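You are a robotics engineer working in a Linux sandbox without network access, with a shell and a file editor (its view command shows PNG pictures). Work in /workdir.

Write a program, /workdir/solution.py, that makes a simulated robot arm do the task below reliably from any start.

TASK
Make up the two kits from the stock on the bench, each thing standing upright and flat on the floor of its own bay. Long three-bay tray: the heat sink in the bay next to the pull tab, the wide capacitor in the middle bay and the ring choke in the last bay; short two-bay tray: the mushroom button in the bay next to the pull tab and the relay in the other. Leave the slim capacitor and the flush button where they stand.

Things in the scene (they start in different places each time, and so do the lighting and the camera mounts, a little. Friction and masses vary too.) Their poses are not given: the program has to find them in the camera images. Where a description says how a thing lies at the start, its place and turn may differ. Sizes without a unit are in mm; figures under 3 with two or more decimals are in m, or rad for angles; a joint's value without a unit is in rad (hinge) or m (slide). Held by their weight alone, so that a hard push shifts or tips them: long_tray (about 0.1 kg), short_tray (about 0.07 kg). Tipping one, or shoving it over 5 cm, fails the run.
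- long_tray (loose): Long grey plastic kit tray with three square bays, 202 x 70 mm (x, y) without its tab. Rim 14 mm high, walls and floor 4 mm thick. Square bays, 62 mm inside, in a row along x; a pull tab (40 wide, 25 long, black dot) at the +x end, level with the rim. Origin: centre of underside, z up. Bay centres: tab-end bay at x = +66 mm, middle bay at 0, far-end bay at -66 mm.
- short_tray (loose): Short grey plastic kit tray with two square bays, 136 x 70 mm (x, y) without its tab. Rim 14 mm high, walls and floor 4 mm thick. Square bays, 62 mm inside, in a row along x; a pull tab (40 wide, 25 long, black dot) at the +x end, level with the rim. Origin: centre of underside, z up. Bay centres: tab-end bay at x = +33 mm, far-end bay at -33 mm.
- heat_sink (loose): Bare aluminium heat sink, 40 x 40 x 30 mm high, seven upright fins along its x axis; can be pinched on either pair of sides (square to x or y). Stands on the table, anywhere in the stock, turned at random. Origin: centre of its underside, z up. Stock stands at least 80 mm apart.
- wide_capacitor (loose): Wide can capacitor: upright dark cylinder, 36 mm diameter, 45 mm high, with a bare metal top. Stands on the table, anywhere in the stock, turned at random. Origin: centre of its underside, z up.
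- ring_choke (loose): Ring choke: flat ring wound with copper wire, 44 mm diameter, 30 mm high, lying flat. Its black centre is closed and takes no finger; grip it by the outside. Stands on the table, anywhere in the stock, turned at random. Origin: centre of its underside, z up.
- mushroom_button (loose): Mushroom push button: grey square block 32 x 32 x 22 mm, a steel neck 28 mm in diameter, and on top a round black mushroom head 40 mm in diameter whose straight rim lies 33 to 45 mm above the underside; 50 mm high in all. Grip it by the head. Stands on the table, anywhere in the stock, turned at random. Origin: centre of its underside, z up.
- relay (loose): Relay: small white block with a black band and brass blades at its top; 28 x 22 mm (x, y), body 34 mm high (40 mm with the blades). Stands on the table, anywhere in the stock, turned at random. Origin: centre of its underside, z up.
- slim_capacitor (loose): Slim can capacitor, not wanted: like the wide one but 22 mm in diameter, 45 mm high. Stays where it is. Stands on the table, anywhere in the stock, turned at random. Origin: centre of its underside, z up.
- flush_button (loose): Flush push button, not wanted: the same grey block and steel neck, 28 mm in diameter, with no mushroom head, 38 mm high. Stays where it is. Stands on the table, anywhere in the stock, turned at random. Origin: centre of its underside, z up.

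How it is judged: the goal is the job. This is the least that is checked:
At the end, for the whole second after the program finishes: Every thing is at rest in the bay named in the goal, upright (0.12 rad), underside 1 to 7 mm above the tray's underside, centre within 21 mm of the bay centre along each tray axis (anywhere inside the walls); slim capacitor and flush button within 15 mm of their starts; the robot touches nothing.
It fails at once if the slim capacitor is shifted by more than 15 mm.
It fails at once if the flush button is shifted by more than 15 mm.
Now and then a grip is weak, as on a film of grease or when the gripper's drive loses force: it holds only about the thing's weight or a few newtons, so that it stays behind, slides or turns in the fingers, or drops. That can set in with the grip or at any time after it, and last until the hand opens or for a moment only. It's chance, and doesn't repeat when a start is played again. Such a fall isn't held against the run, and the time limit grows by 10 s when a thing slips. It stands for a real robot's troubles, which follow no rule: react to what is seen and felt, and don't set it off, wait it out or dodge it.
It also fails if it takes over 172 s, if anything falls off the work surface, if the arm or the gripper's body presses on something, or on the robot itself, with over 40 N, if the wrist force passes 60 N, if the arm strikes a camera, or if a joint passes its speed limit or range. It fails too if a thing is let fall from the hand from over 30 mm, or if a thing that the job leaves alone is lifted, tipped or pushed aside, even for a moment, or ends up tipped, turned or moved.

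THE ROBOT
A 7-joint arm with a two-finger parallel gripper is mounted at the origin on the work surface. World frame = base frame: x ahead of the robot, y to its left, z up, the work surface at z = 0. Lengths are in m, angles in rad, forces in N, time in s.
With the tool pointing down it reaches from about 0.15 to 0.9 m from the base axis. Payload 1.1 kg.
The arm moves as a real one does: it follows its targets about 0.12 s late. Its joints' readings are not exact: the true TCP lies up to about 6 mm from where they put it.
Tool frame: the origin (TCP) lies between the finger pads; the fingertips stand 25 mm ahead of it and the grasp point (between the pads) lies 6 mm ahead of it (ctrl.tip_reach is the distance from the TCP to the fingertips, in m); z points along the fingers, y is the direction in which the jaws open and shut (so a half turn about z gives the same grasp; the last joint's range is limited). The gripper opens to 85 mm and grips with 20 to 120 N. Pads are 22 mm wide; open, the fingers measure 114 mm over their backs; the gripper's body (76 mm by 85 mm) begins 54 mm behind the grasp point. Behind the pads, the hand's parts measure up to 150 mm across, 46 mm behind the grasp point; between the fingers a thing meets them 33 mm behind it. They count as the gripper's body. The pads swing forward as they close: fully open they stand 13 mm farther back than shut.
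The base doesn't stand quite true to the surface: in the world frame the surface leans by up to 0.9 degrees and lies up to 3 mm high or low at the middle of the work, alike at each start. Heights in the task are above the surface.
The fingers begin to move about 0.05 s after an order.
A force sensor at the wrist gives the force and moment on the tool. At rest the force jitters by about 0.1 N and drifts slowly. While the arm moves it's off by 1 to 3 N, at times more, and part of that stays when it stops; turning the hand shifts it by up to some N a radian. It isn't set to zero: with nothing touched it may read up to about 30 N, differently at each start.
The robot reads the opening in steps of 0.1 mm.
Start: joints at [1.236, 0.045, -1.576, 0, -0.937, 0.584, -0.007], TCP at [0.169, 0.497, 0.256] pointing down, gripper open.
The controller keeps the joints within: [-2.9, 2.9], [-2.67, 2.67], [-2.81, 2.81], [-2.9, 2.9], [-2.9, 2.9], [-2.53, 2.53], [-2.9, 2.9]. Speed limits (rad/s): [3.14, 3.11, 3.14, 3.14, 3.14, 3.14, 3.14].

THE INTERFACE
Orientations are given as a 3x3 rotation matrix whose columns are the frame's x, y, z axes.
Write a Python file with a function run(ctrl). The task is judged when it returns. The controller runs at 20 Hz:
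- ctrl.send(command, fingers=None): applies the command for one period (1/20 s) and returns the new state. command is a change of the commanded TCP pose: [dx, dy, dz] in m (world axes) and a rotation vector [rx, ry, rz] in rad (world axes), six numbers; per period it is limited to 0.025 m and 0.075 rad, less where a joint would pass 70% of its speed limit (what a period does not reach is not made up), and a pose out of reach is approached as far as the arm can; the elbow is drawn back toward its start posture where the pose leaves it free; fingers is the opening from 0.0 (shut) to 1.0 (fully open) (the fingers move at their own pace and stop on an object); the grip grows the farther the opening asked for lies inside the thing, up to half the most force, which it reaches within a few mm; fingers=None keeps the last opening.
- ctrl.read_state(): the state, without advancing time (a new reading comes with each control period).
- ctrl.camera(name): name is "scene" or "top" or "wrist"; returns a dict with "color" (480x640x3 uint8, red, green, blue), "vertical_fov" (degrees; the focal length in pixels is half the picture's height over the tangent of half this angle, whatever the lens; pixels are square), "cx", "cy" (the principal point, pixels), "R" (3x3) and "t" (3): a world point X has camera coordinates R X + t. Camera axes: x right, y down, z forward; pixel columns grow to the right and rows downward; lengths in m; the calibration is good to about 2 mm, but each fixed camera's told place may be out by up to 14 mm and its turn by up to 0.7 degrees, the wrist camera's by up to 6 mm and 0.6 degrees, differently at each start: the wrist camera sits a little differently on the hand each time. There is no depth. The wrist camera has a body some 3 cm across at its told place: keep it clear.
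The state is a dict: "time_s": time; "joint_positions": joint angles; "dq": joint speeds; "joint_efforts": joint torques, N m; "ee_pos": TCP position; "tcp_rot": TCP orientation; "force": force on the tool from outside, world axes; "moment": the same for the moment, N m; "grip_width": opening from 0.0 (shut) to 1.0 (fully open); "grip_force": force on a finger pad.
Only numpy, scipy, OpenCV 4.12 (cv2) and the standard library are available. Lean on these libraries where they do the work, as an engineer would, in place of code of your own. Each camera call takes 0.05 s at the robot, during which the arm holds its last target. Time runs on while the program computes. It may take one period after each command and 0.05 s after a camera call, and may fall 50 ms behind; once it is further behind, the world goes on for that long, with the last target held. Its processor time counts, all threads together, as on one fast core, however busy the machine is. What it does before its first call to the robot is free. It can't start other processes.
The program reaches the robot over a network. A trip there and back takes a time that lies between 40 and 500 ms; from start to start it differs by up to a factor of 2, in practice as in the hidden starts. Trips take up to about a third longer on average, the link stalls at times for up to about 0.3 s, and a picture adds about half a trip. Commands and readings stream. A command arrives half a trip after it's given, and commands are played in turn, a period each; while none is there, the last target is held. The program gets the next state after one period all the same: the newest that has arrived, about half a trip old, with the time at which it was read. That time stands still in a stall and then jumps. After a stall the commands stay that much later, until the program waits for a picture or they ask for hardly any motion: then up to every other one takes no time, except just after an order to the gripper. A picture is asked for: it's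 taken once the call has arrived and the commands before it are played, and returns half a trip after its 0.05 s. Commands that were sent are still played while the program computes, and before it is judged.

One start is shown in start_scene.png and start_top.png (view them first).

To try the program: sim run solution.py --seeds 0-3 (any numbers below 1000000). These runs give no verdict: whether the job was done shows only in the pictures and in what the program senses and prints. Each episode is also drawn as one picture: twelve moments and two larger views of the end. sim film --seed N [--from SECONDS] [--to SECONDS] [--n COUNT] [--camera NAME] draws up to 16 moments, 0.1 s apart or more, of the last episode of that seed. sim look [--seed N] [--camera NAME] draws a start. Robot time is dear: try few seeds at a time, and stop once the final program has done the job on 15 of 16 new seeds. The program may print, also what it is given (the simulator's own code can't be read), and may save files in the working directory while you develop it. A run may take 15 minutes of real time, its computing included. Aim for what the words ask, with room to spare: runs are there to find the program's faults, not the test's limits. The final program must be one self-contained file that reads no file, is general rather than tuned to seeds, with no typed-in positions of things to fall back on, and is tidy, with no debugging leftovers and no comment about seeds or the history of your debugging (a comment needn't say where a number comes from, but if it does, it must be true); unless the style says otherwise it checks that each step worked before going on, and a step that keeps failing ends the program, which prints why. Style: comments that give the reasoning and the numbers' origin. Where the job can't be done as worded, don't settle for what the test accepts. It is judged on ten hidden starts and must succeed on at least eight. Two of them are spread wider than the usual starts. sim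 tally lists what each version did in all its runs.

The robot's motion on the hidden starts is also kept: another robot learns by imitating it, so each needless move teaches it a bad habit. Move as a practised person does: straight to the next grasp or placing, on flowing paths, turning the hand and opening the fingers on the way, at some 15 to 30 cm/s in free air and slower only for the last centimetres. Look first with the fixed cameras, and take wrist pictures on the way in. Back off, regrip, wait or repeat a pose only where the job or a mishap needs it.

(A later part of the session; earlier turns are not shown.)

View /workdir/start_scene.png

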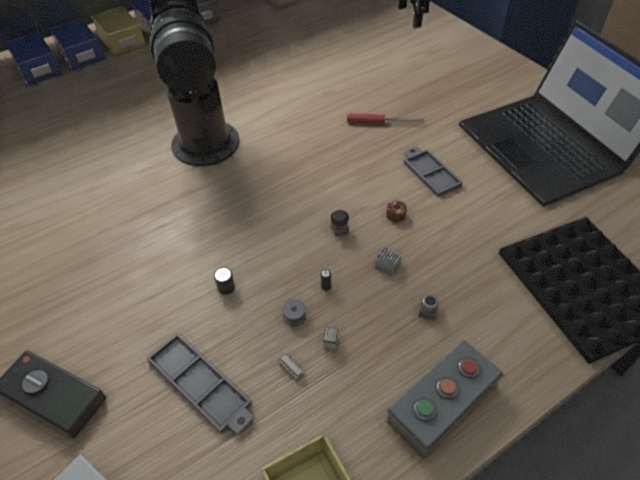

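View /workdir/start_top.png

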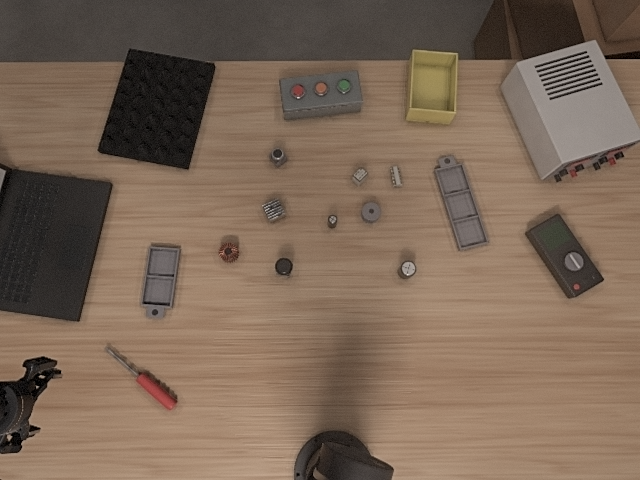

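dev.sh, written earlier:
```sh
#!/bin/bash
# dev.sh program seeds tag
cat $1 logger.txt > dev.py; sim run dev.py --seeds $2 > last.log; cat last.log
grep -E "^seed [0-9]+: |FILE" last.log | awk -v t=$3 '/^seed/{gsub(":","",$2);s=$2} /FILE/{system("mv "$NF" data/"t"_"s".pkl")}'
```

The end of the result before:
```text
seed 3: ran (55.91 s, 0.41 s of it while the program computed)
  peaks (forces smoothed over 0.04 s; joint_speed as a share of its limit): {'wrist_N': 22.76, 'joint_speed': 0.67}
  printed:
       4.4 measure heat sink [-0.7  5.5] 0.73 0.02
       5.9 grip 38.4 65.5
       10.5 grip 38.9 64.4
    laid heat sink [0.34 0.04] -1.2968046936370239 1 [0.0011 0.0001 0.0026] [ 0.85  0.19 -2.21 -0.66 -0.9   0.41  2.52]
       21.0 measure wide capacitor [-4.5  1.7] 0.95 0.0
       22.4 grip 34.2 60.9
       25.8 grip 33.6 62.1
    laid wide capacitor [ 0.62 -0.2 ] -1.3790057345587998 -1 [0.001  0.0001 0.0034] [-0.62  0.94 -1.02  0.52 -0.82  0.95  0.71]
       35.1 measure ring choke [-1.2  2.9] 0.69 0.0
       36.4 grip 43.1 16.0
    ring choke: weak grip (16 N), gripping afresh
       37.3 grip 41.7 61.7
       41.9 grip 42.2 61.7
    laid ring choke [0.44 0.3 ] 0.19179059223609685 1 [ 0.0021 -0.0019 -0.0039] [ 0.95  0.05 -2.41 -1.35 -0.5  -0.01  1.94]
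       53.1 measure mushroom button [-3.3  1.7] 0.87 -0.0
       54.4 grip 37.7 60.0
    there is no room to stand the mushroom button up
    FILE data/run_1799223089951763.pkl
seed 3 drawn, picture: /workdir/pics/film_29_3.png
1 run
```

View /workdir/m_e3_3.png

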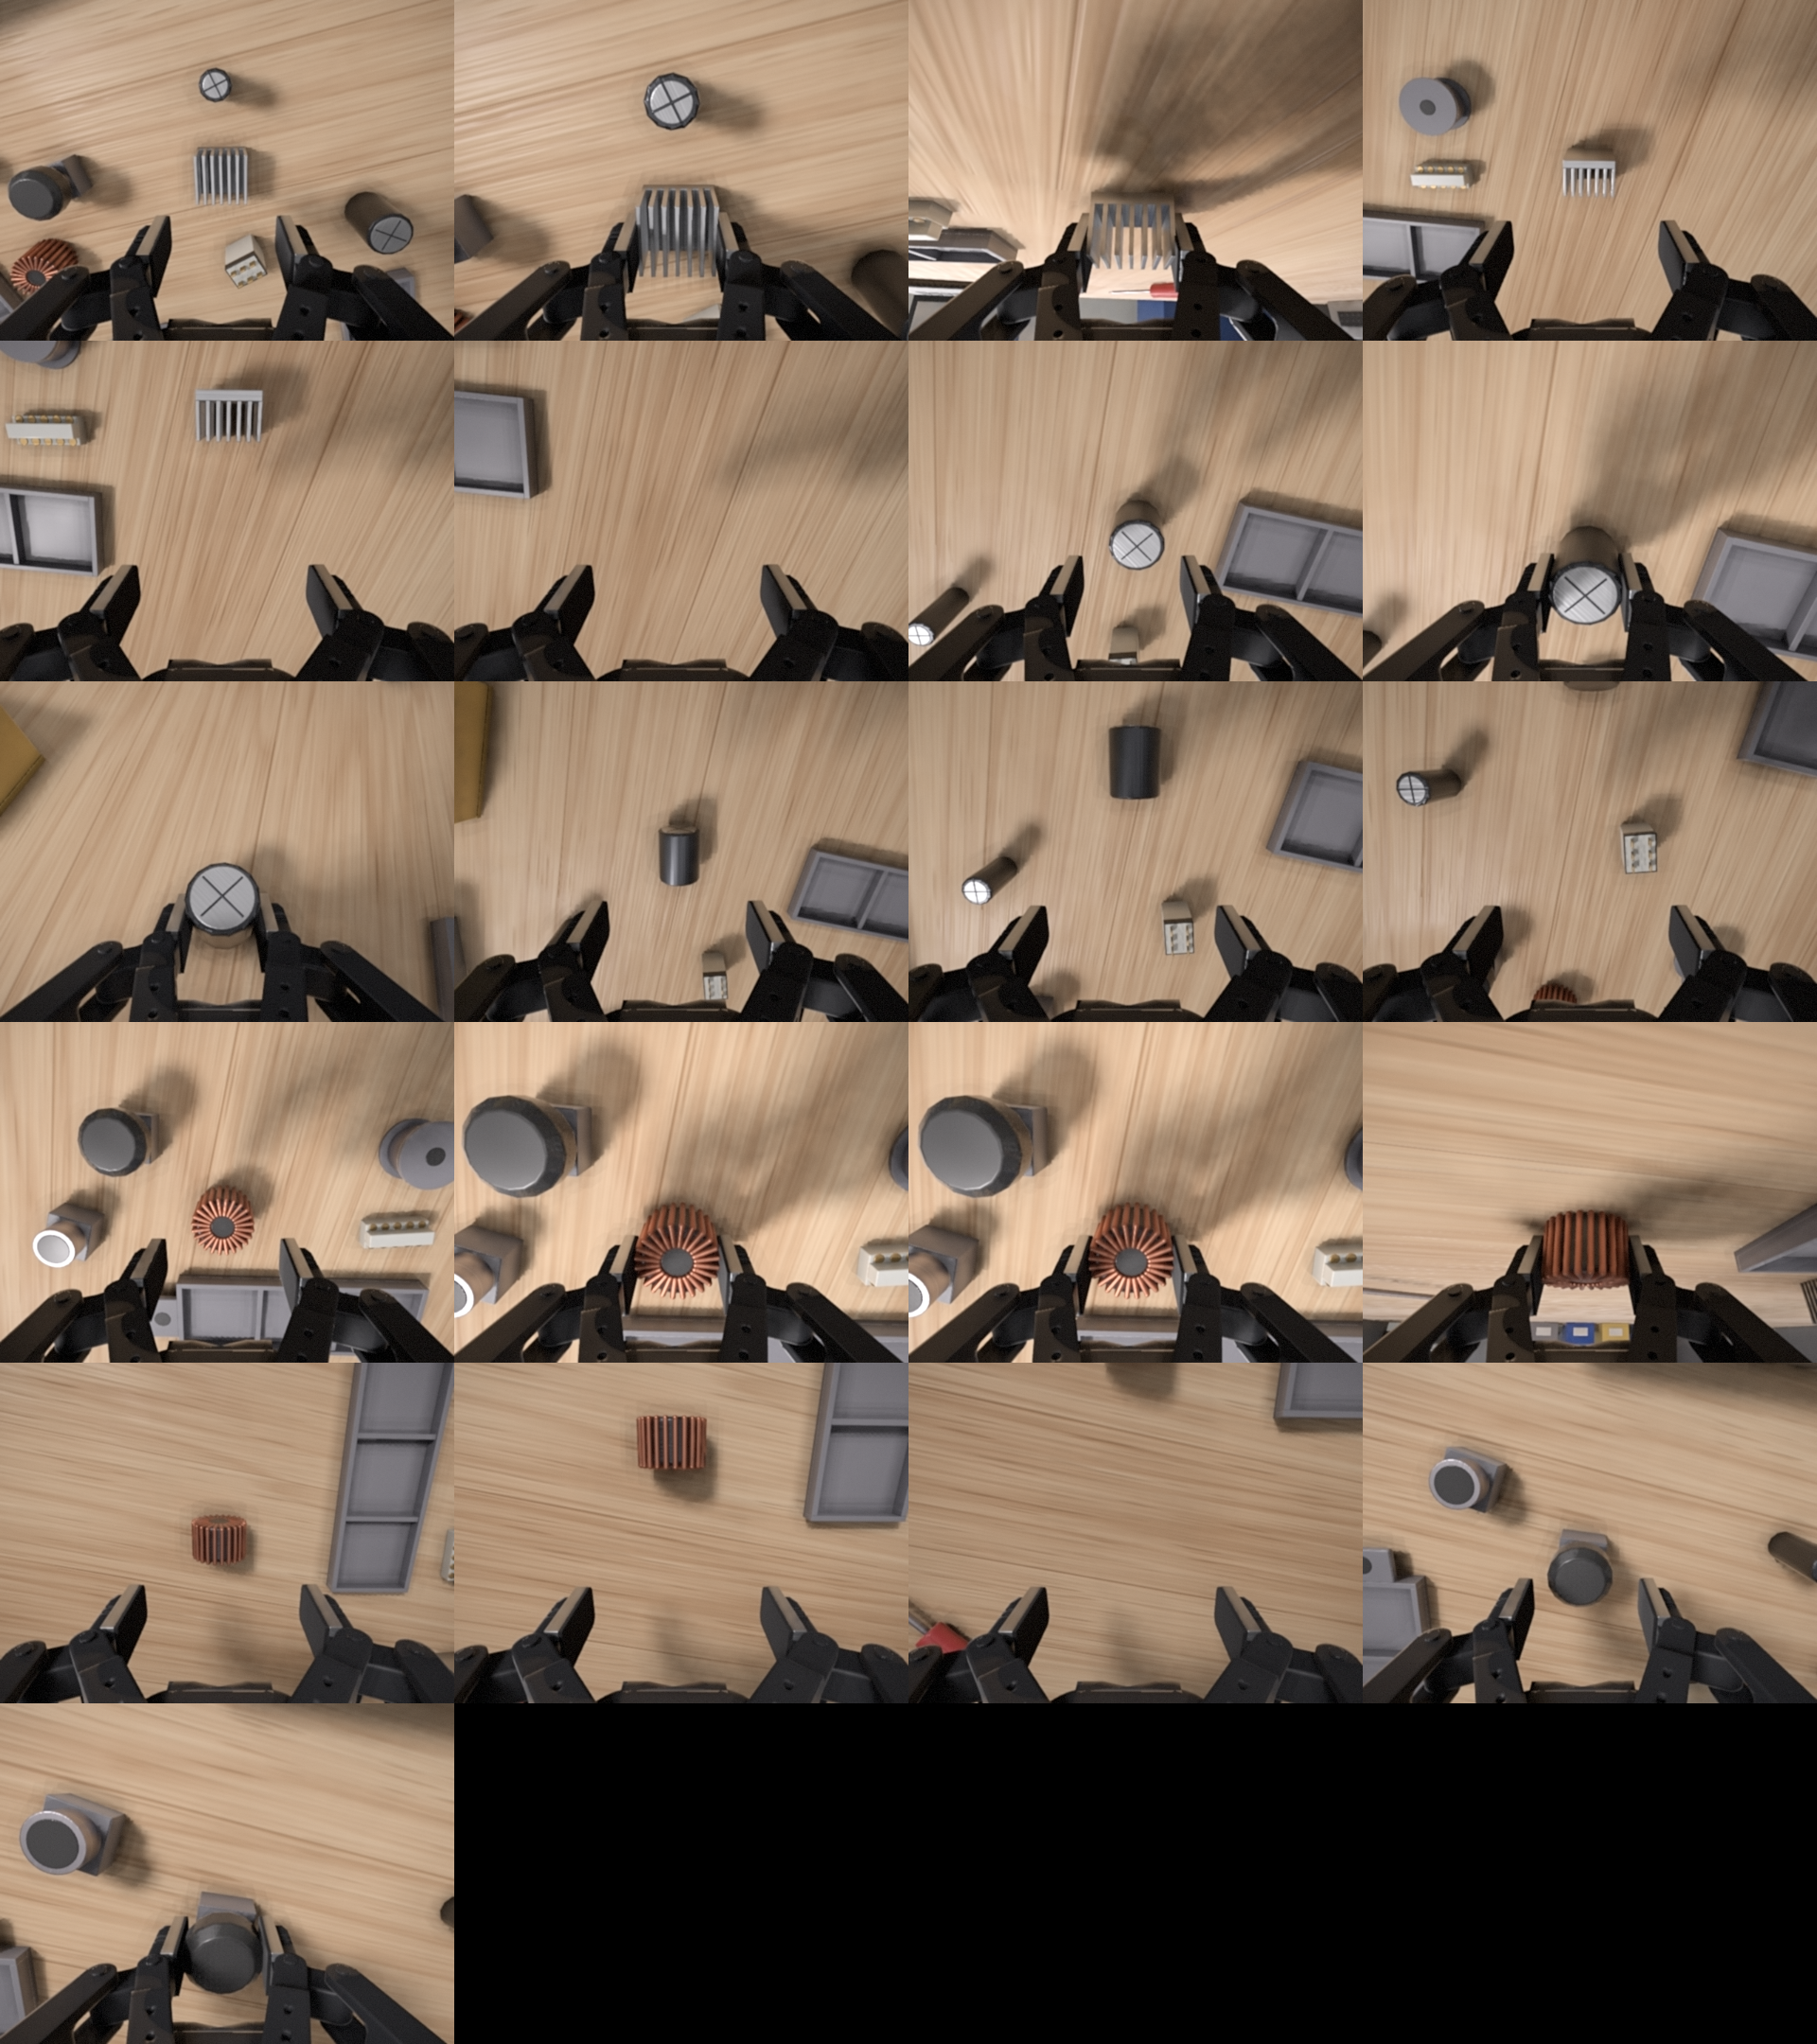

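```bash
cd /workdir; python3 - <<'E'
s=open('src/b_things.py').read()
i=s.index('@dataclass\nclass Kind');j=s.index('# The fingertips stay')
s=s[:i]+'''@dataclass(eq=False)
class Kind:
    """A kind of thing in one way of resting."""
    size: tuple  # length and width, or the diameter twice
    height: float
    face: float  # height of the outline that is looked for
    period: float = 0.0  # turn after which it looks the same; 0 for a round thing
    grip: float = 0.0  # height of the fingertips above its underside when it is held
    copper: bool = False
    foot: float = 0.0  # only if it lies on its side: from its origin to its underside
    outline: np.ndarray = None

    def __post_init__(self):
        self.radius = (np.hypot(*self.size) if self.period else self.size[0]) / 2
        self.yaws = np.arange(0, self.period, 0.1) if self.period else [0.0]
        if self.outline is None:
            self.outline = rectangle(*self.size) if self.period else circle(self.size[0] / 2)


'''+s[j:]
s=s.replace("#LOOKS\n",'''# The ways a fallen thing can lie, its own axis along x.  The mushroom button's
# origin is put in its head, where it is gripped, with the block behind.
LYING = {
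    "heat sink": [Kind((0.030, 0.040), 0.040, 0.040, np.pi, grip=0.016, foot=0.015)],
    "wide capacitor": [Kind((0.045, 0.036), 0.036, 0.024, np.pi, grip=0.011, foot=0.0225)],
    "ring choke": [Kind((0.030, 0.044), 0.044, 0.028, np.pi, grip=0.013, foot=0.015, copper=True)],
    "mushroom button": [Kind((0.050, 0.040), 0.040, 0.028, 2 * np.pi, grip=0.011, foot=0.037, outline=np.vstack(
        [rectangle(0.016, 0.039, x=0.004), rectangle(0.022, 0.033, x=-0.026)]))],
    "relay": [Kind((0.034, 0.028), 0.022, 0.022, np.pi, grip=0.011, foot=0.017),
              Kind((0.034, 0.022), 0.028, 0.028, np.pi, grip=0.012, foot=0.017)],
}

#LOOKS
''')
s=s.replace("""of what it stands on
""","""of what it stands on
    disturbed: bool = False  # it has slipped or been knocked, so may lie or lean
""")
s=s.replace("""    def covers(self, xy):
        return np.all(np.abs(self.local(xy)) < [self.bays * BAY_PITCH / 2, TRAY_WIDTH / 2])
""","""    def covers(self, xy, margin):
        return np.all(np.abs(self.local(xy)) < np.array([self.bays * BAY_PITCH, TRAY_WIDTH]) / 2 + margin)
""")
s=s.replace("""    def local(self""","""    def corners(self):
        half = np.array([self.bays * BAY_PITCH + 0.004, TRAY_WIDTH]) / 2
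        xy = self.xy + [(-1, -1), (-1, 1), (1, -1), (1, 1)] * half @ turn(self.yaw)[:2, :2].T
        return np.c_[xy, np.full(4, bench(self.xy) + RIM)]

    def local(self""")
open('src/b_things.py','w').write(s)

s=open('src/c_view.py').read()
s=s.replace("""# 0 where something blocks the view
""","""# 0 where something blocks the view
        self.wooden = np.ones((h, w), np.float32)  # 0 where the background is a tray
""")
s=s.replace('''    def block(self, corners):
        """Ignore what lies behind the convex body with these corners."""
        hull = cv2.convexHull(self.project(corners).astype(np.int32))
        cv2.fillConvexPoly(self.clear, hull, 0)
''','''    def erase(self, mask, corners):
        """Zero a mask where the convex body with these corners appears."""
        pixels = self.project(corners).clip(-5000, 5000).astype(np.int32)
        cv2.fillConvexPoly(mask, cv2.convexHull(pixels), 0)

    def block(self, foot, kind):
        """Ignore the part of the picture taken up by a thing whose underside is at foot."""
        ring = circle(kind.radius + 0.002, count=12)[:, :2]
        self.erase(self.clear, np.vstack([np.c_[ring, np.full(12, z)] for z in (0, kind.height)]) + foot)
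''')
s=s.replace('''    Brightness may change either way; the face's own colour must end there.
    """
    light = np.tanh(np.abs(d_light) / 0.2)
    return np.where(outer, 0.5 * light + 0.5 * np.tanh(-d_colour / 0.15), 0.6 * light)''','''    Brightness may change either way.  At an outer edge the face's own colour must end as well.
    """
    light = np.tanh(np.abs(d_light) / 0.2)
    return outer * 0.5 * (light + np.tanh(-d_colour / 0.15)) + (1 - outer) * 0.75 * light''')
s=s.replace("""    colour = maps[..., 1] * 3 if copper else maps[..., 0]
    d_light""","""    colour = maps[..., 1] * 3 if copper else maps[..., 0]
    stands_out = 1 if copper else view.plan(view.wooden, *where)  # Grey on grey does not.
    d_light""").replace("""            e = edge_strength(c * d_light[0] + s * d_light[1], c * d_colour[0] + s * d_colour[1], outer)""","""            e = edge_strength(c * d_light[0] + s * d_light[1], c * d_colour[0] + s * d_colour[1],
                              float(outer) * stands_out)""")
s=s.replace("""    outer = outline[:, 4:] > 0
""","").replace("""        here = pixels(0)[:, len(offsets) // 2][:, None]
""","").replace("""        change = sample(maps, pixels(0.0006))""","""        here = pixels(0)[:, len(offsets) // 2][:, None]
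        outer = outline[:, 4:] * (1 if copper else sample(view.wooden, here))
        change = sample(maps, pixels(0.0006))""")
s=s.replace("""    return Match(x[:3], x[3], strength[visible].mean())""","""    return Match(x[:3], x[3], strength[visible].mean(), visible.mean())""").replace("""    score: float  # mean edge strength
""","""    score: float  # mean edge strength
    visible: float = 1.0  # share of the outline that the score is taken from
""").replace("def circle(radius, outer=1, count=40)","def circle(radius, count=40)")
open('src/c_view.py','w').write(s)
s=open('src/b_things.py').read()
s=s.replace("def circle(radius, outer=1, count=40)","def circle(radius, count=40)").replace("np.full(count, outer)]","np.ones(count)]")
open('src/b_things.py','w').write(s)
s=open('src/d_survey.py').read()
s=s.replace("np.arange(0, kind.period, 0.1)","kind.yaws");open('src/d_survey.py','w').write(s)
s=open('src/e_arm.py').read()
s=s.replace("view.block(np.array(box)","view.erase(view.clear, np.array(box)")
s=s.replace("""        self.mount = np.eye(4)

""","""        self.untouched = 0  # readings in a row with no force on the pads
        self.calibrate()

""")
s=s.replace("""        self.pose = np.array(pose)
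""","""        self.pose = np.array(pose)
        self.untouched = self.untouched + 1 if self.state["grip_force"] < 0.01 else 0
""")
s=s.replace("""        view.tool, view.tcp = self.tool_in(view)
""","""        self.untouched *= self.state["grip_force"] < 0.01
        view.tool, view.tcp = self.tool_in(view)
""")
open('src/e_arm.py','w').write(s)
E
cat > src/f_task.py <<'E'

# ---------------------------------------------------------------------- task

PLAY = 0.016  # the jaws open this much wider than the thing: 8 mm a side
SQUEEZE = 0.008  # asking for this much less than the thing's width gives the full force
FIRM = 45  # N; a sound grip reads about 60
LOOK_HEIGHT = 0.070  # of the fingertips over the bench: 16 mm above the tallest thing in a tray
MAX_TWIST = 2.2  # of the hand against the arm's heading; the last joint ends at 2.9
SEEN = 0.5  # edge strength that counts as finding a thing; true outlines score 0.6 to 1
TRIES = 6


class Mishap(Exception):
    """The thing in work is not where it should be, but may be found again near xy."""

    def __init__(self, what, xy):
        super().__init__(what)
        self.xy = np.array(xy[:2])


def width_across(thing, yaw):
    """The thing's width between the jaws of a hand turned to yaw."""
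    return thing.kind.size[1] if abs(np.cos(yaw - thing.yaw)) > 0.7 else thing.kind.size[0]


def hand_yaws(xy, yaw, spacing):
    """Yaws at whole spacings from the given one that the wrist can take at xy."""
    heading = np.arctan2(xy[1], xy[0])
    yaws = heading + wrap(yaw - heading + np.arange(0, 2 * np.pi - 1e-6, spacing))
    return yaws[np.abs(yaws - heading) < MAX_TWIST]


def distance_to_leg(point, a, b):
    u = np.clip((point - a) @ (b - a) / max((b - a) @ (b - a), 1e-9), 0, 1)
    return np.linalg.norm(a + u * (b - a) - point)


def distance_to_box(points, half_size):
    return np.linalg.norm((np.abs(points) - half_size).clip(0), axis=1)


def picture_shift(before, after, top):
    """How many pixels a held thing's top has moved up in the picture, and how well it matches.

    The camera rides on the hand, so a firmly held thing does not move at all.
    Edges are compared since the shading changes from place to place.
    """
    (c0, r0), (c1, r1) = top.min(axis=0).astype(int) + [6, -4], top.max(axis=0).astype(int) + [-6, 4]

    def edges(view):
        light = blur(np.log(view.rgb.mean(axis=2, dtype=np.float32) + 10), 1)
        return np.pad(np.tanh(np.hypot(*np.gradient(light)) / 0.05), ((0, 60), (0, 0)))

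    fit = cv2.matchTemplate(edges(after)[r0 - 45:r1 + 15, c0 - 8:c1 + 8], edges(before)[r0:r1, c0:c1],
                            cv2.TM_CCOEFF_NORMED).max(axis=1)
    return 45 - fit.argmax(), fit.max()


def top_end(thing, view):
    """+1 if a lying thing, just gripped, has its top end on the camera's side, else -1."""
    kind = thing.kind
    length, width = kind.size
    centre = np.r_[thing.xy, bench(thing.xy) + thing.base + kind.height / 2]
    ahead, across, up = view.tool[:, 0], view.tool[:, 1], np.array([0, 0, 1])
    u, v = np.mgrid[-1:1:41j, -1:1:21j][..., None]

    def light(points):
        return sample(view.maps[..., 2], view.project(points + centre))

    end = light(length / 2 * ahead + 0.25 * (u * width * across + v * kind.height * up))
    side = light(kind.height / 2 * up + u * (length / 2 + 0.002) * ahead + 0.25 * v * width * across)
    print('   end', np.median(end).round(2), end.std().round(2), np.median(side, axis=1)[::2].round(1)) #DBG
    if thing.name == "wide capacitor":  # The metal top mirrors the bench; the underside is dark.
        return 1 if np.median(end) > -0.65 else -1
    if thing.name == "heat sink":  # Fins, or the plain base.
        return 1 if end.std() > 0.12 else -1
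    if thing.name == "relay":  # The black band is the darkest stripe.
        return 1 if np.median(side, axis=1).argmin() > 20 else -1
    # The mushroom button's outline has told its direction; the choke's two faces look alike.
    return 1 if turn(thing.yaw)[:, 0] @ ahead > 0 else -1


class Job:
    def __init__(self, ctrl):
        overhead = View(ctrl.camera("top"))
        self.things, self.trays = find_stock(overhead), find_trays(overhead)
        self.arm = Arm(ctrl)
        self.parked = self.arm.pose.copy()  # out of the overhead camera's way
        self.survey_error = None  # of the overhead camera; known after the first wrist picture
        self.width = 0.0  # of the thing last gripped

    # -------------------------------------------------------------- planning

    def goal(self, thing):
        name, index = KITS[thing.name]
        return self.trays[name], self.trays[name].bay(index)

    def others(self, thing):
        return [other for other in self.things.values() if other is not thing]

    def order(self):
        """The order of work with the least travel."""
        def travel(things):
            stops = [self.arm.pose[:2]] + [xy for t in things for xy in (t.xy, self.goal(t)[1])]
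            return np.linalg.norm(np.diff(stops, axis=0), axis=1).sum()
        return list(min(permutations(self.things[name] for name in KITS), key=travel))

    def obstacles(self, thing, with_trays):
        """Rows (x, y, radius) for the other things and, if wanted, points on the trays' rims."""
        rows = [(*other.xy, other.kind.radius) for other in self.others(thing)]
        for tray in self.trays.values() if with_trays else ():
            rows += [(*p, 0) for p in placed(tray_outline(tray.bays), tray.yaw)[0] + tray.xy]
        return np.array(rows)

    def choose_yaws(self, thing, reluctance=1):
        """Yaws for gripping and placing: room for the fingers first, then little turning.

        reluctance weighs a turn before the grip against one after it.
        """
        def crowding(obstacles, xy, yaw, width):
            # The fingers' links, which tall neighbours reach, are 36 mm wide and stand 5 mm proud.
            gaps = distance_to_box((obstacles[:, :2] - xy) @ turn(yaw)[:2, :2],
                                   [0.018, (width + PLAY) / 2 + FINGER + 0.005]) - obstacles[:, 2]
            return max(0.015 - gaps.min(), 0) / 0.003  # Under 15 mm, each 3 mm is worth a radian.

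        kind, (tray, bay) = thing.kind, self.goal(thing)
        if kind.period:  # A lying thing is gripped by its sides only.
            grips = hand_yaws(thing.xy, thing.yaw, np.pi if kind.foot else np.pi / 2)
        else:
            grips = hand_yaws(thing.xy, tray.yaw, np.pi / 12)
        places = hand_yaws(bay, tray.yaw, np.pi / 2)
        # Only at the bench's level do the fingertips reach below the trays' rims.
        near_stock, near_bay = self.obstacles(thing, not thing.base), self.obstacles(thing, False)
        gripping = [crowding(near_stock, thing.xy, y, width_across(thing, y))
                    + reluctance * abs(y - self.arm.pose[3]) for y in grips]
        # Jaws across the tray open away from the other bays.
        placing = [crowding(near_bay, bay, y, kind.size[0]) + abs(np.sin(y - tray.yaw)) for y in places]
        cost = np.add.outer(gripping, placing) + 1.1 * np.abs(np.subtract.outer(grips, places))
        i, j = np.unravel_index(cost.argmin(), cost.shape)
        return grips[i], places[j]

    def free_spot(self, thing):
        """The nearest place and yaw with room to lean the hand 45 degrees either way.

        The lean goes across the arm's heading: toward the base the wrist nears a singularity.
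        """
        obstacles, options = self.obstacles(thing, True), []
        for radius, heading in np.mgrid[0.32:0.67:0.02, -0.6:0.61:0.05].reshape(2, -1).T:
            xy = radius * turn(heading)[:2, 0]
            for yaw in heading + np.array([-1.9, -1.57, -1.25, 1.25, 1.57, 1.9]):
                options.append((np.linalg.norm(xy - thing.xy) + 0.1 * abs(yaw - self.arm.pose[3]), xy, yaw))
        for _, xy, yaw in sorted(options, key=lambda option: option[0]):
            axes = turn(yaw)[:2, :2]
            local = (obstacles[:, :2] - xy) @ axes
            # The leaning hand is low within 100 mm, and 150 mm wide; its camera, out to 170 mm.
            gaps = np.minimum(distance_to_box(local, [0.1, 0.075]),
                              distance_to_box(local - [0.1, 0], [0.07, 0.03])) - obstacles[:, 2]
            if gaps.min() > 0.01 and not any(outlying(xy + d * axes[:, 0]) for d in (-0.1, 0.14)):
                return xy, yaw
        raise Failure(f"there is no room to stand the {thing.name} up")

    # ------------------------------------------------------------- measuring

    def find(self, thing, view, xy, reach):
        """Set the thing's pose from a wrist picture; returns whether it is within reach of xy."""
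        kinds = [KINDS[thing.name]]
        if thing.disturbed:
            kinds += LYING[thing.name]
            for other in self.others(thing):
                view.block(other.face - [0, 0, other.kind.face], other.kind)
            for tray in self.trays.values():
                view.erase(view.wooden, tray.corners())
        found = []
        for kind in kinds:
            match = search(view, kind.outline, np.r_[xy, bench(xy) + kind.face], reach, kind.yaws, kind.copper)
            # On or beside a tray it is gripped as from the tray's floor, which clears the rim.
            base = FLOOR * any(tray.covers(match.centre[:2], 0.03 * thing.disturbed)
                               for tray in self.trays.values())
            match.centre = view.slide(match.centre, bench(match.centre) + base + kind.face)
            match = refine(view, kind.outline, match, kind.copper, z_spread=1e-4)
            found.append((match.score * min(match.visible / 0.7, 1), match, kind, base))
        score, match, kind, base = max(found, key=lambda f: f[0])
        print(f'   {self.arm.state["time_s"]:.1f} find', thing.name, ((match.centre[:2] - xy) * 1e3).round(1), [round(float(f[0]), 2) for f in found], round(match.yaw, 2), base) #DBG
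        if score < SEEN:
            return False
        if self.survey_error is None:
            self.survey_error = match.centre[:2] - thing.xy
            for item in [*self.things.values(), *self.trays.values()]:
                item.xy = item.xy + self.survey_error
        thing.xy, thing.yaw, thing.kind, thing.base = match.centre[:2], match.yaw, kind, base
        return True

    def measure_tray(self, tray, view, held, hang):
        """Set the tray's pose from a wrist picture taken with a thing in the hand."""
        view.block(view.tcp - [0, 0, hang], held.kind)
        for other in self.others(held):
            view.block(other.face - [0, 0, other.kind.face], other.kind)
        outline = tray_outline(tray.bays)
        for reach, twist in ((0.025, 0.06), (0.05, 0.3)):  # The wide search is for a tray that was knocked.
            match = search(view, outline, np.r_[tray.xy, bench(tray.xy) + RIM], reach,
                           tray.yaw + np.arange(-twist, twist + 0.01, 0.03))
            match = refine(view, outline, match, z_spread=0.001)
            print(f'   {self.arm.state["time_s"]:.1f} tray', ((match.centre - np.r_[tray.xy, bench(tray.xy) + RIM]) * 1e3).round(1), round(match.yaw - tray.yaw, 3), round(match.score, 2)) #DBG
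            if match.score > SEEN:
                tray.xy, tray.yaw = match.centre[:2], match.yaw
                return
        raise Failure(f"the {tray.name} is not where it was")

    def seated(self, thing):
        """Whether a thing just measured stands in its bay, too far from the walls to lean on one."""
        tray, bay = self.goal(thing)
        offset = np.abs(tray.local(thing.xy) - tray.local(bay)).max()
        return not thing.kind.foot and offset < BAY_SIZE / 2 - thing.kind.radius - 0.005

    def empty(self):
        """Whether the thing has left the jaws: they touch nothing, or have closed through it."""
        arm = self.arm
        return arm.untouched >= 3 or (arm.opening < self.width - SQUEEZE + 0.002 and arm.state["grip_force"] < 2)

    # ----------------------------------------------------------------- steps

    def go_over(self, xy, yaw, opening, height=LOOK_HEIGHT):
        """Take the empty hand up out of the stock and across to xy."""
        arm = self.arm
        goal = np.r_[xy, bench(xy) + height + tip_reach(opening), yaw, 0]
        clear = bench(arm.pose) + LOOK_HEIGHT + 0.03
        if arm.pose[2] < clear - 0.02:
            arm.move([np.r_[arm.pose[:2], clear, arm.pose[3:]], goal], opening, gentle=(True, False))
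        else:
            arm.move([goal], opening)

    def approach(self, thing):
        """Bring the open hand over the thing and measure it."""
        # The overhead camera may be 30 mm out, which takes a higher first look to put right.
        first = self.survey_error is None
        yaw, _ = self.choose_yaws(thing)
        self.go_over(thing.xy, yaw, width_across(thing, yaw) + PLAY, LOOK_HEIGHT + 0.025 * first)
        if not self.find(thing, self.arm.look(), thing.xy, 0.035 if first else 0.022):
            raise Mishap("it is not standing where it was seen", thing.xy)

    def pick(self, thing, yaw):
        """Go down on the thing and grip it; returns the picture of it in the hand."""
        arm, width = self.arm, width_across(thing, yaw)
        pose = np.r_[thing.xy, bench(thing.xy) + thing.base + thing.kind.grip + tip_reach(width), yaw, 0]
        # A small correction blends into the descent; a large one is finished higher up.
        large = np.abs((pose - arm.pose) * LEVER)[[0, 1, 3]].max() > 0.012
        above = np.r_[pose[:2], arm.pose[2] - (0 if large else 0.01), pose[3:]]
        force = arm.state["force"][2]
        if not arm.move([above, pose], width + PLAY, (False, True), lambda: arm.state["force"][2] > force + 10):
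            raise Mishap("the fingers met something on the way down", thing.xy)
        return self.grip(thing, width)

    def grip(self, thing, width):
        """Close on the thing and check the hold; returns the picture of it in the hand."""
        arm, self.width = self.arm, width
        for attempt in range(3):
            if attempt:
                print(f"{thing.name}: the grip is weak ({arm.state['grip_force']:.0f} N), gripping afresh")
                arm.hold(0.25, width + PLAY)
            arm.hold(0.3, width - SQUEEZE)
            view = arm.look()
            print(f'   {arm.state["time_s"]:.1f} grip', round(arm.opening * 1e3, 1), round(arm.state["grip_force"], 1)) #DBG
            if arm.state["grip_force"] > FIRM:
                # Under full force the pads give, so the opening reads 1 to 3 mm less than the width.
                if -0.005 < arm.opening - width < 0.003:
                    return view
                break
        message = f"no sound grip: {arm.state['grip_force']:.0f} N at {arm.opening * 1e3:.0f} mm"
        arm.hold(0.25, width + PLAY)
        raise Mishap(message, thing.xy)

    def carry(self, corners, gentle):
        """Move with the thing; returns False if it was stopped by something beneath it."""
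        arm, force = self.arm, self.arm.state["force"][2]
        arrived = arm.move(corners, None, gentle, lambda: self.empty() or arm.state["force"][2] > force + 15)
        self.check_held()
        return arrived

    def check_held(self):
        if self.empty():
            raise Mishap("it slipped from the fingers", self.arm.state["ee_pos"])

    def transfer(self, thing, hang, xy, yaw, underside):
        """Carry a thing, lifted only as high as those along the way need, to hang over xy."""
        arm = self.arm
        tops = [other.base + other.kind.height for other in self.others(thing)
                if distance_to_leg(other.xy, thing.xy, xy) < other.kind.radius + 0.06]
        height = max(tops + [RIM + 0.008]) + 0.02
        corners = [np.r_[arm.pose[:2], bench(thing.xy) + height + hang, arm.pose[3:]],
                   np.r_[xy, bench(xy) + height + hang, yaw, 0], np.r_[xy, bench(xy) + underside + hang, yaw, 0]]
        if not self.carry(corners, (True, underside < 0.02)) and underside > 0.02:
            raise Failure(f"the {thing.name} ran into something while it was carried")

    def feel_down(self, depth):
        """Lower by up to depth until the thing rests.  At 10 mm/s the link's delay adds only a few mm."""
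        arm = self.arm
        free = arm.state["force"][2]  # The readings lag, so this one is from before any touch.
        lowest = arm.pose[2] - depth
        while arm.pose[2] > lowest and arm.state["force"][2] < free + 3 and not self.empty():
            arm.step(arm.pose - [0, 0, 0.01 * PERIOD, 0, 0])

    def place(self, thing, gripped, yaw):
        """Carry a gripped thing to its bay, set it down and check that it stays."""
        arm, kind = self.arm, thing.kind
        tray, bay = self.goal(thing)
        hang = gripped.tcp[2] - bench(thing.xy) - thing.base  # of the underside below the TCP
        top = gripped.project(np.c_[circle(kind.size[0] / 2)[:, :2], np.zeros(40)] + thing.face)
        look = 0.042  # Here the fingertips are still above any neighbour of the bay.
        self.transfer(thing, hang, bay, yaw, look)
        view = arm.look()
        shift, fit = picture_shift(gripped, view, top)
        print(f'   shift {shift} {fit:.2f} F {arm.state["grip_force"]:.1f}') #DBG
        moved = abs(shift) > 2 or fit < 0.4
        if moved:
            print(f"{thing.name}: it has moved in the fingers")
            arm.hold(0.15)  # for enough readings to tell whether it is there at all
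        self.check_held()
        self.measure_tray(tray, view, thing, hang)
        bay = self.goal(thing)[1]
        yaw += wrap(tray.yaw - yaw, np.pi / 2)
        floor = np.r_[bay, bench(bay) + FLOOR + hang, yaw, 0]
        above = np.r_[bay, arm.pose[2] - 0.005, yaw, 0]
        if moved or thing.disturbed:
            # Its underside is in doubt.  A slide of 1 mm shows as about 1.5 pixels.
            doubt = min(max(shift, 0) / 1500 + 0.008, look - FLOOR - 0.006)
            if self.carry([above, floor + [0, 0, doubt, 0, 0]], (False, True)):
                self.feel_down(doubt + 0.01)
        else:
            # The arm settles nearly 1 mm above its target, so this just touches the floor.
            self.carry([above, floor - [0, 0, 0.001, 0, 0]], (False, True))
        arm.hold(0.05)
        arm.hold(0.2, self.width + PLAY)
        released = arm.look()
        shift, fit = picture_shift(view, released, top - [0, shift])
        print(f'   {arm.state["time_s"]:.1f} released shift {shift} {fit:.2f} dz {(released.tcp[2] - floor[2]) * 1e3:.1f}') #DBG
        thing.yaw += yaw - np.arctan2(gripped.tool[1, 0], gripped.tool[0, 0])
        thing.xy, thing.base = bay, FLOOR
        if moved or fit < 0.35 or abs(shift) > 6 or released.tcp[2] > floor[2] + 0.005:
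            raise Mishap("it may not be standing flat in its bay", bay)

    def stand_up(self, thing, gripped):
        """Stand a gripped, lying thing up at a free spot.

        The hand cannot get level with the bench, so it grips leaning 45 degrees
        over the thing's top end and lets go leaning 45 degrees the other way.
        """
        arm, kind, width = self.arm, thing.kind, self.width
        end = top_end(thing, gripped)
        xy, yaw = self.free_spot(thing)
        self.transfer(thing, gripped.tcp[2] - bench(thing.xy) - thing.base, xy, yaw, 0.005)
        self.feel_down(0.015)
        thing.xy, thing.base = xy, 0.0
        # The hold is 12 mm behind the fingertips.  At 45 degrees the pads' corners reach
        # 16 mm below it, so it must lie 20 mm above the bench, before the turn and after.
        along = max(0.02 - kind.foot, 0)

        def leaning(height, side):
            pose = np.r_[xy + end * along * turn(yaw)[:2, 0], bench(xy) + height, yaw, side * end * np.pi / 4]
            pose[:3] -= orientation(pose)[:, 2] * (tip_reach(width) - 0.012)
            return pose

        arm.hold(0.25, width + PLAY)
        arm.move([leaning(max(kind.height / 2, 0.02), 1)])
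        self.grip(thing, width)
        standing = kind.foot + along
        self.carry([leaning(0.06, 1), leaning(0.06, -1), leaning(standing + 0.007, -1)], (True, True))
        self.feel_down(0.015)
        arm.hold(0.3, width + PLAY)
        thing.kind = KINDS[thing.name]
        thing.yaw = yaw + (np.pi / 2 if width == thing.kind.size[0] else 0)

    def recover(self, thing, xy):
        """Find a thing again: from above where it was lost, else with the overhead camera."""
        arm = self.arm
        thing.disturbed = True

        def found_near(xy):
            # The camera looks ahead of the fingers, so the hand stands back a little.
            yaw = min(hand_yaws(xy, arm.pose[3], np.pi / 6), key=lambda y: abs(y - arm.pose[3]))
            self.go_over(xy - 0.03 * turn(yaw)[:2, 0], yaw, MAX_OPENING, 0.12)
            return self.find(thing, arm.look(), xy, 0.09)

        if found_near(xy):
            return
        arm.move([self.parked])
        unexplained = [centre[:2] + (0 if self.survey_error is None else self.survey_error)
                       for centre, _ in small_items(View(arm.ctrl.camera("top"))) if outlying(centre) < 30]
        unexplained = [p for p in unexplained if all(np.linalg.norm(p - o.xy) > 0.03 for o in self.others(thing))]
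        if not any(found_near(p) for p in sorted(unexplained, key=lambda p: np.linalg.norm(p - xy))[:3]):
            raise Failure(f"the {thing.name} cannot be found")

    def put_in_bay(self, thing):
        """One try at the whole way from where a thing is to its bay; returns whether it is there."""
        self.approach(thing)
        if self.seated(thing):
            return True
        yaw, place_yaw = self.choose_yaws(thing, reluctance=4)
        gripped = self.pick(thing, yaw)
        if thing.kind.foot:
            print(f"{thing.name}: it lies on its side, standing it up")
            self.stand_up(thing, gripped)
            return False
        self.place(thing, gripped, place_yaw)
        return True

    def run(self):
        to_do, done = self.order(), []
        while to_do:
            thing = to_do.pop(0)
            for _ in range(TRIES):
                try:
                    if self.put_in_bay(thing):
                        break
                except Mishap as mishap:
                    print(f"{thing.name}: {mishap}")
                    self.recover(thing, mishap.xy)
            else:
                raise Failure(f"the {thing.name} is not in its bay after {TRIES} tries")
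            done.append(thing)
        self.go_over(self.arm.pose[:2], self.arm.pose[3], self.width + PLAY)


def run(ctrl):
    try:
        Job(ctrl).run()
        print("Both kits are made up.")
    except Failure as failure:
        print(f"Stopped: {failure}.")
E
python3 build.py
sed -i 's/g,_=self.pick(thing);w=self.width/self.approach(thing);g=self.pick(thing,self.choose_yaws(thing,4)[0]);w=self.width/' lay.txt
cat > exp4.txt <<'E'

def run(ctrl):
    self=Job(ctrl);arm=self.arm
    self.sg=SG
    for name in NAMES:
        th=self.things[name]
        xy,yaw=lay(self,th)
        try:
            self.recover(th,xy+np.array([.03,-.02]))
            for _ in range(3):
                if self.put_in_bay(th): break
        except (Mishap,Failure) as e: print('EXC',e);break
    self.go_over(self.arm.pose[:2], self.arm.pose[3], self.width + PLAY)
E
(cat solution.py lay.txt exp4.txt; echo 'SG=1;NAMES=["wide capacitor","relay","mushroom button"]') > exp4.py; ./dev.sh exp4.py 4 e4; python3 show.py e4_4
```

View /workdir/m_e4_4.png

```text
seed 4: ran (99.97 s, 0.25 s of it while the program computed)
  peaks (forces smoothed over 0.04 s; joint_speed as a share of its limit): {'wrist_N': 55.53, 'joint_speed': 0.67}
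  printed:
       3.8 find wide capacitor [ 7.  -7.8] [0.85] 0.0 0.0
       5.3 grip 34.2 61.3
       9.6 grip 34.1 61.4
    laid wide capacitor [ 0.3582015  -0.03594003] 1.15 1 [ 0.0025  0.002  -0.0051] [-0.89  0.17 -2.26  0.74 -0.87  0.37 -2.48]
       15.9 find wide capacitor [-29.8  18. ] [0.61, 0.7] 1.15 0.0
       17.0 find wide capacitor [-1.  -1.9] [0.57, 0.65] 1.15 0.0
       18.5 grip 33.7 60.9
    wide capacitor: it lies on its side, standing it up
       end -0.15 0.1 [ 0.1  0.1  0.1  0.1 -0.4 -0.5 -0.5 -0.4 -0.5 -0.5 -0.6 -0.7 -0.6 -0.6
     -0.5 -0.4 -0.4 -0.3 -0.4 -0.4 -0.3]
       22.6 grip 34.3 61.0
       28.7 find wide capacitor [-1.2 -1.9] [0.88, 0.56] 0.0 0.0
       30.1 grip 34.3 59.7
       shift 0 0.85 F 59.7
       32.2 tray [-3.8  0.7 -0.7] 0.0 0.66
       34.7 released shift -1 0.74 dz -3.5
       36.6 find relay [-2.4  0.8] [0.94] 0.54 0.0
       38.0 grip 20.6 61.6
       41.9 grip 20.6 61.1
    laid relay [ 0.35955009 -0.0179925 ] 1.2000000000000002 -1 [ 0.0011 -0.      0.004 ] [ 0.46  0.37 -1.93 -0.47 -0.94  0.54 -0.57]
       47.4 find relay [-32.9  18.6] [0.85, 0.68, 0.87] 1.2 0.0
       48.6 find relay [-0.2 -0.3] [0.87, 0.6, 0.87] 1.2 0.0
       50.0 grip 20.4 62.1
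    relay: it lies on its side, standing it up
       end 0.1 0.09 [ 0.1  0.3  0.4  0.4  0.5  0.5  0.5  0.4  0.2  0.1  0.   0.   0.   0.
      0.1  0.1 -0.1 -0.7 -0.7 -0.7  0.2]
       54.2 grip 20.7 62.0
       59.4 find relay [0.9 3.5] [0.96, 0.64, 0.81] 1.27 0.0
       60.9 grip 20.6 62.8
       shift 0 0.74 F 59.6
       63.6 tray [ 2.7 -0.8  0.2] -0.0 0.69
       66.2 released shift -5 0.62 dz -4.0
       68.7 find mushroom button [-0.4 -1.8] [0.73] -0.0 0.0
       70.0 grip 37.5 58.7
       74.4 grip 37.5 66.8
    laid mushroom button [ 0.39453654 -0.14401708] -1.6 1 [ 0.0006 -0.0003  0.0012] [ 0.34  0.26 -2.18 -0.83 -0.83  0.37  2.4 ]
       79.8 find mushroom button [-26.1  18.7] [0.46, 0.66] 1.72 0.0
       80.9 find mushroom button [ 0.4 -0.2] [0.47, 0.62] 1.73 0.0
       82.4 grip 37.2 59.2
    mushroom button: it lies on its side, standing it up
       end 0.09 0.09 [ 0.1  0.1  0.1  0.   0.1  0.   0.  -0.2 -1.  -1.2 -1.3 -1.3 -1.2 -1.1
     -1.1 -0.6 -0.4 -0.2 -0.1 -0.   0. ]
       86.6 grip 37.3 60.0
       91.8 find mushroom button [ 0.8 -0.5] [0.78, 0.4] 0.0 0.0
       93.2 grip 37.5 58.2
       shift 0 0.92 F 60.1
       95.2 tray [-0.7 -0.5 -0.9] -0.004 0.66
       97.7 released shift -5 0.78 dz -3.5
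    FILE data/run_1799223322563156.pkl
seed 4 drawn, picture: /workdir/pics/film_30_4.png
1 run
```

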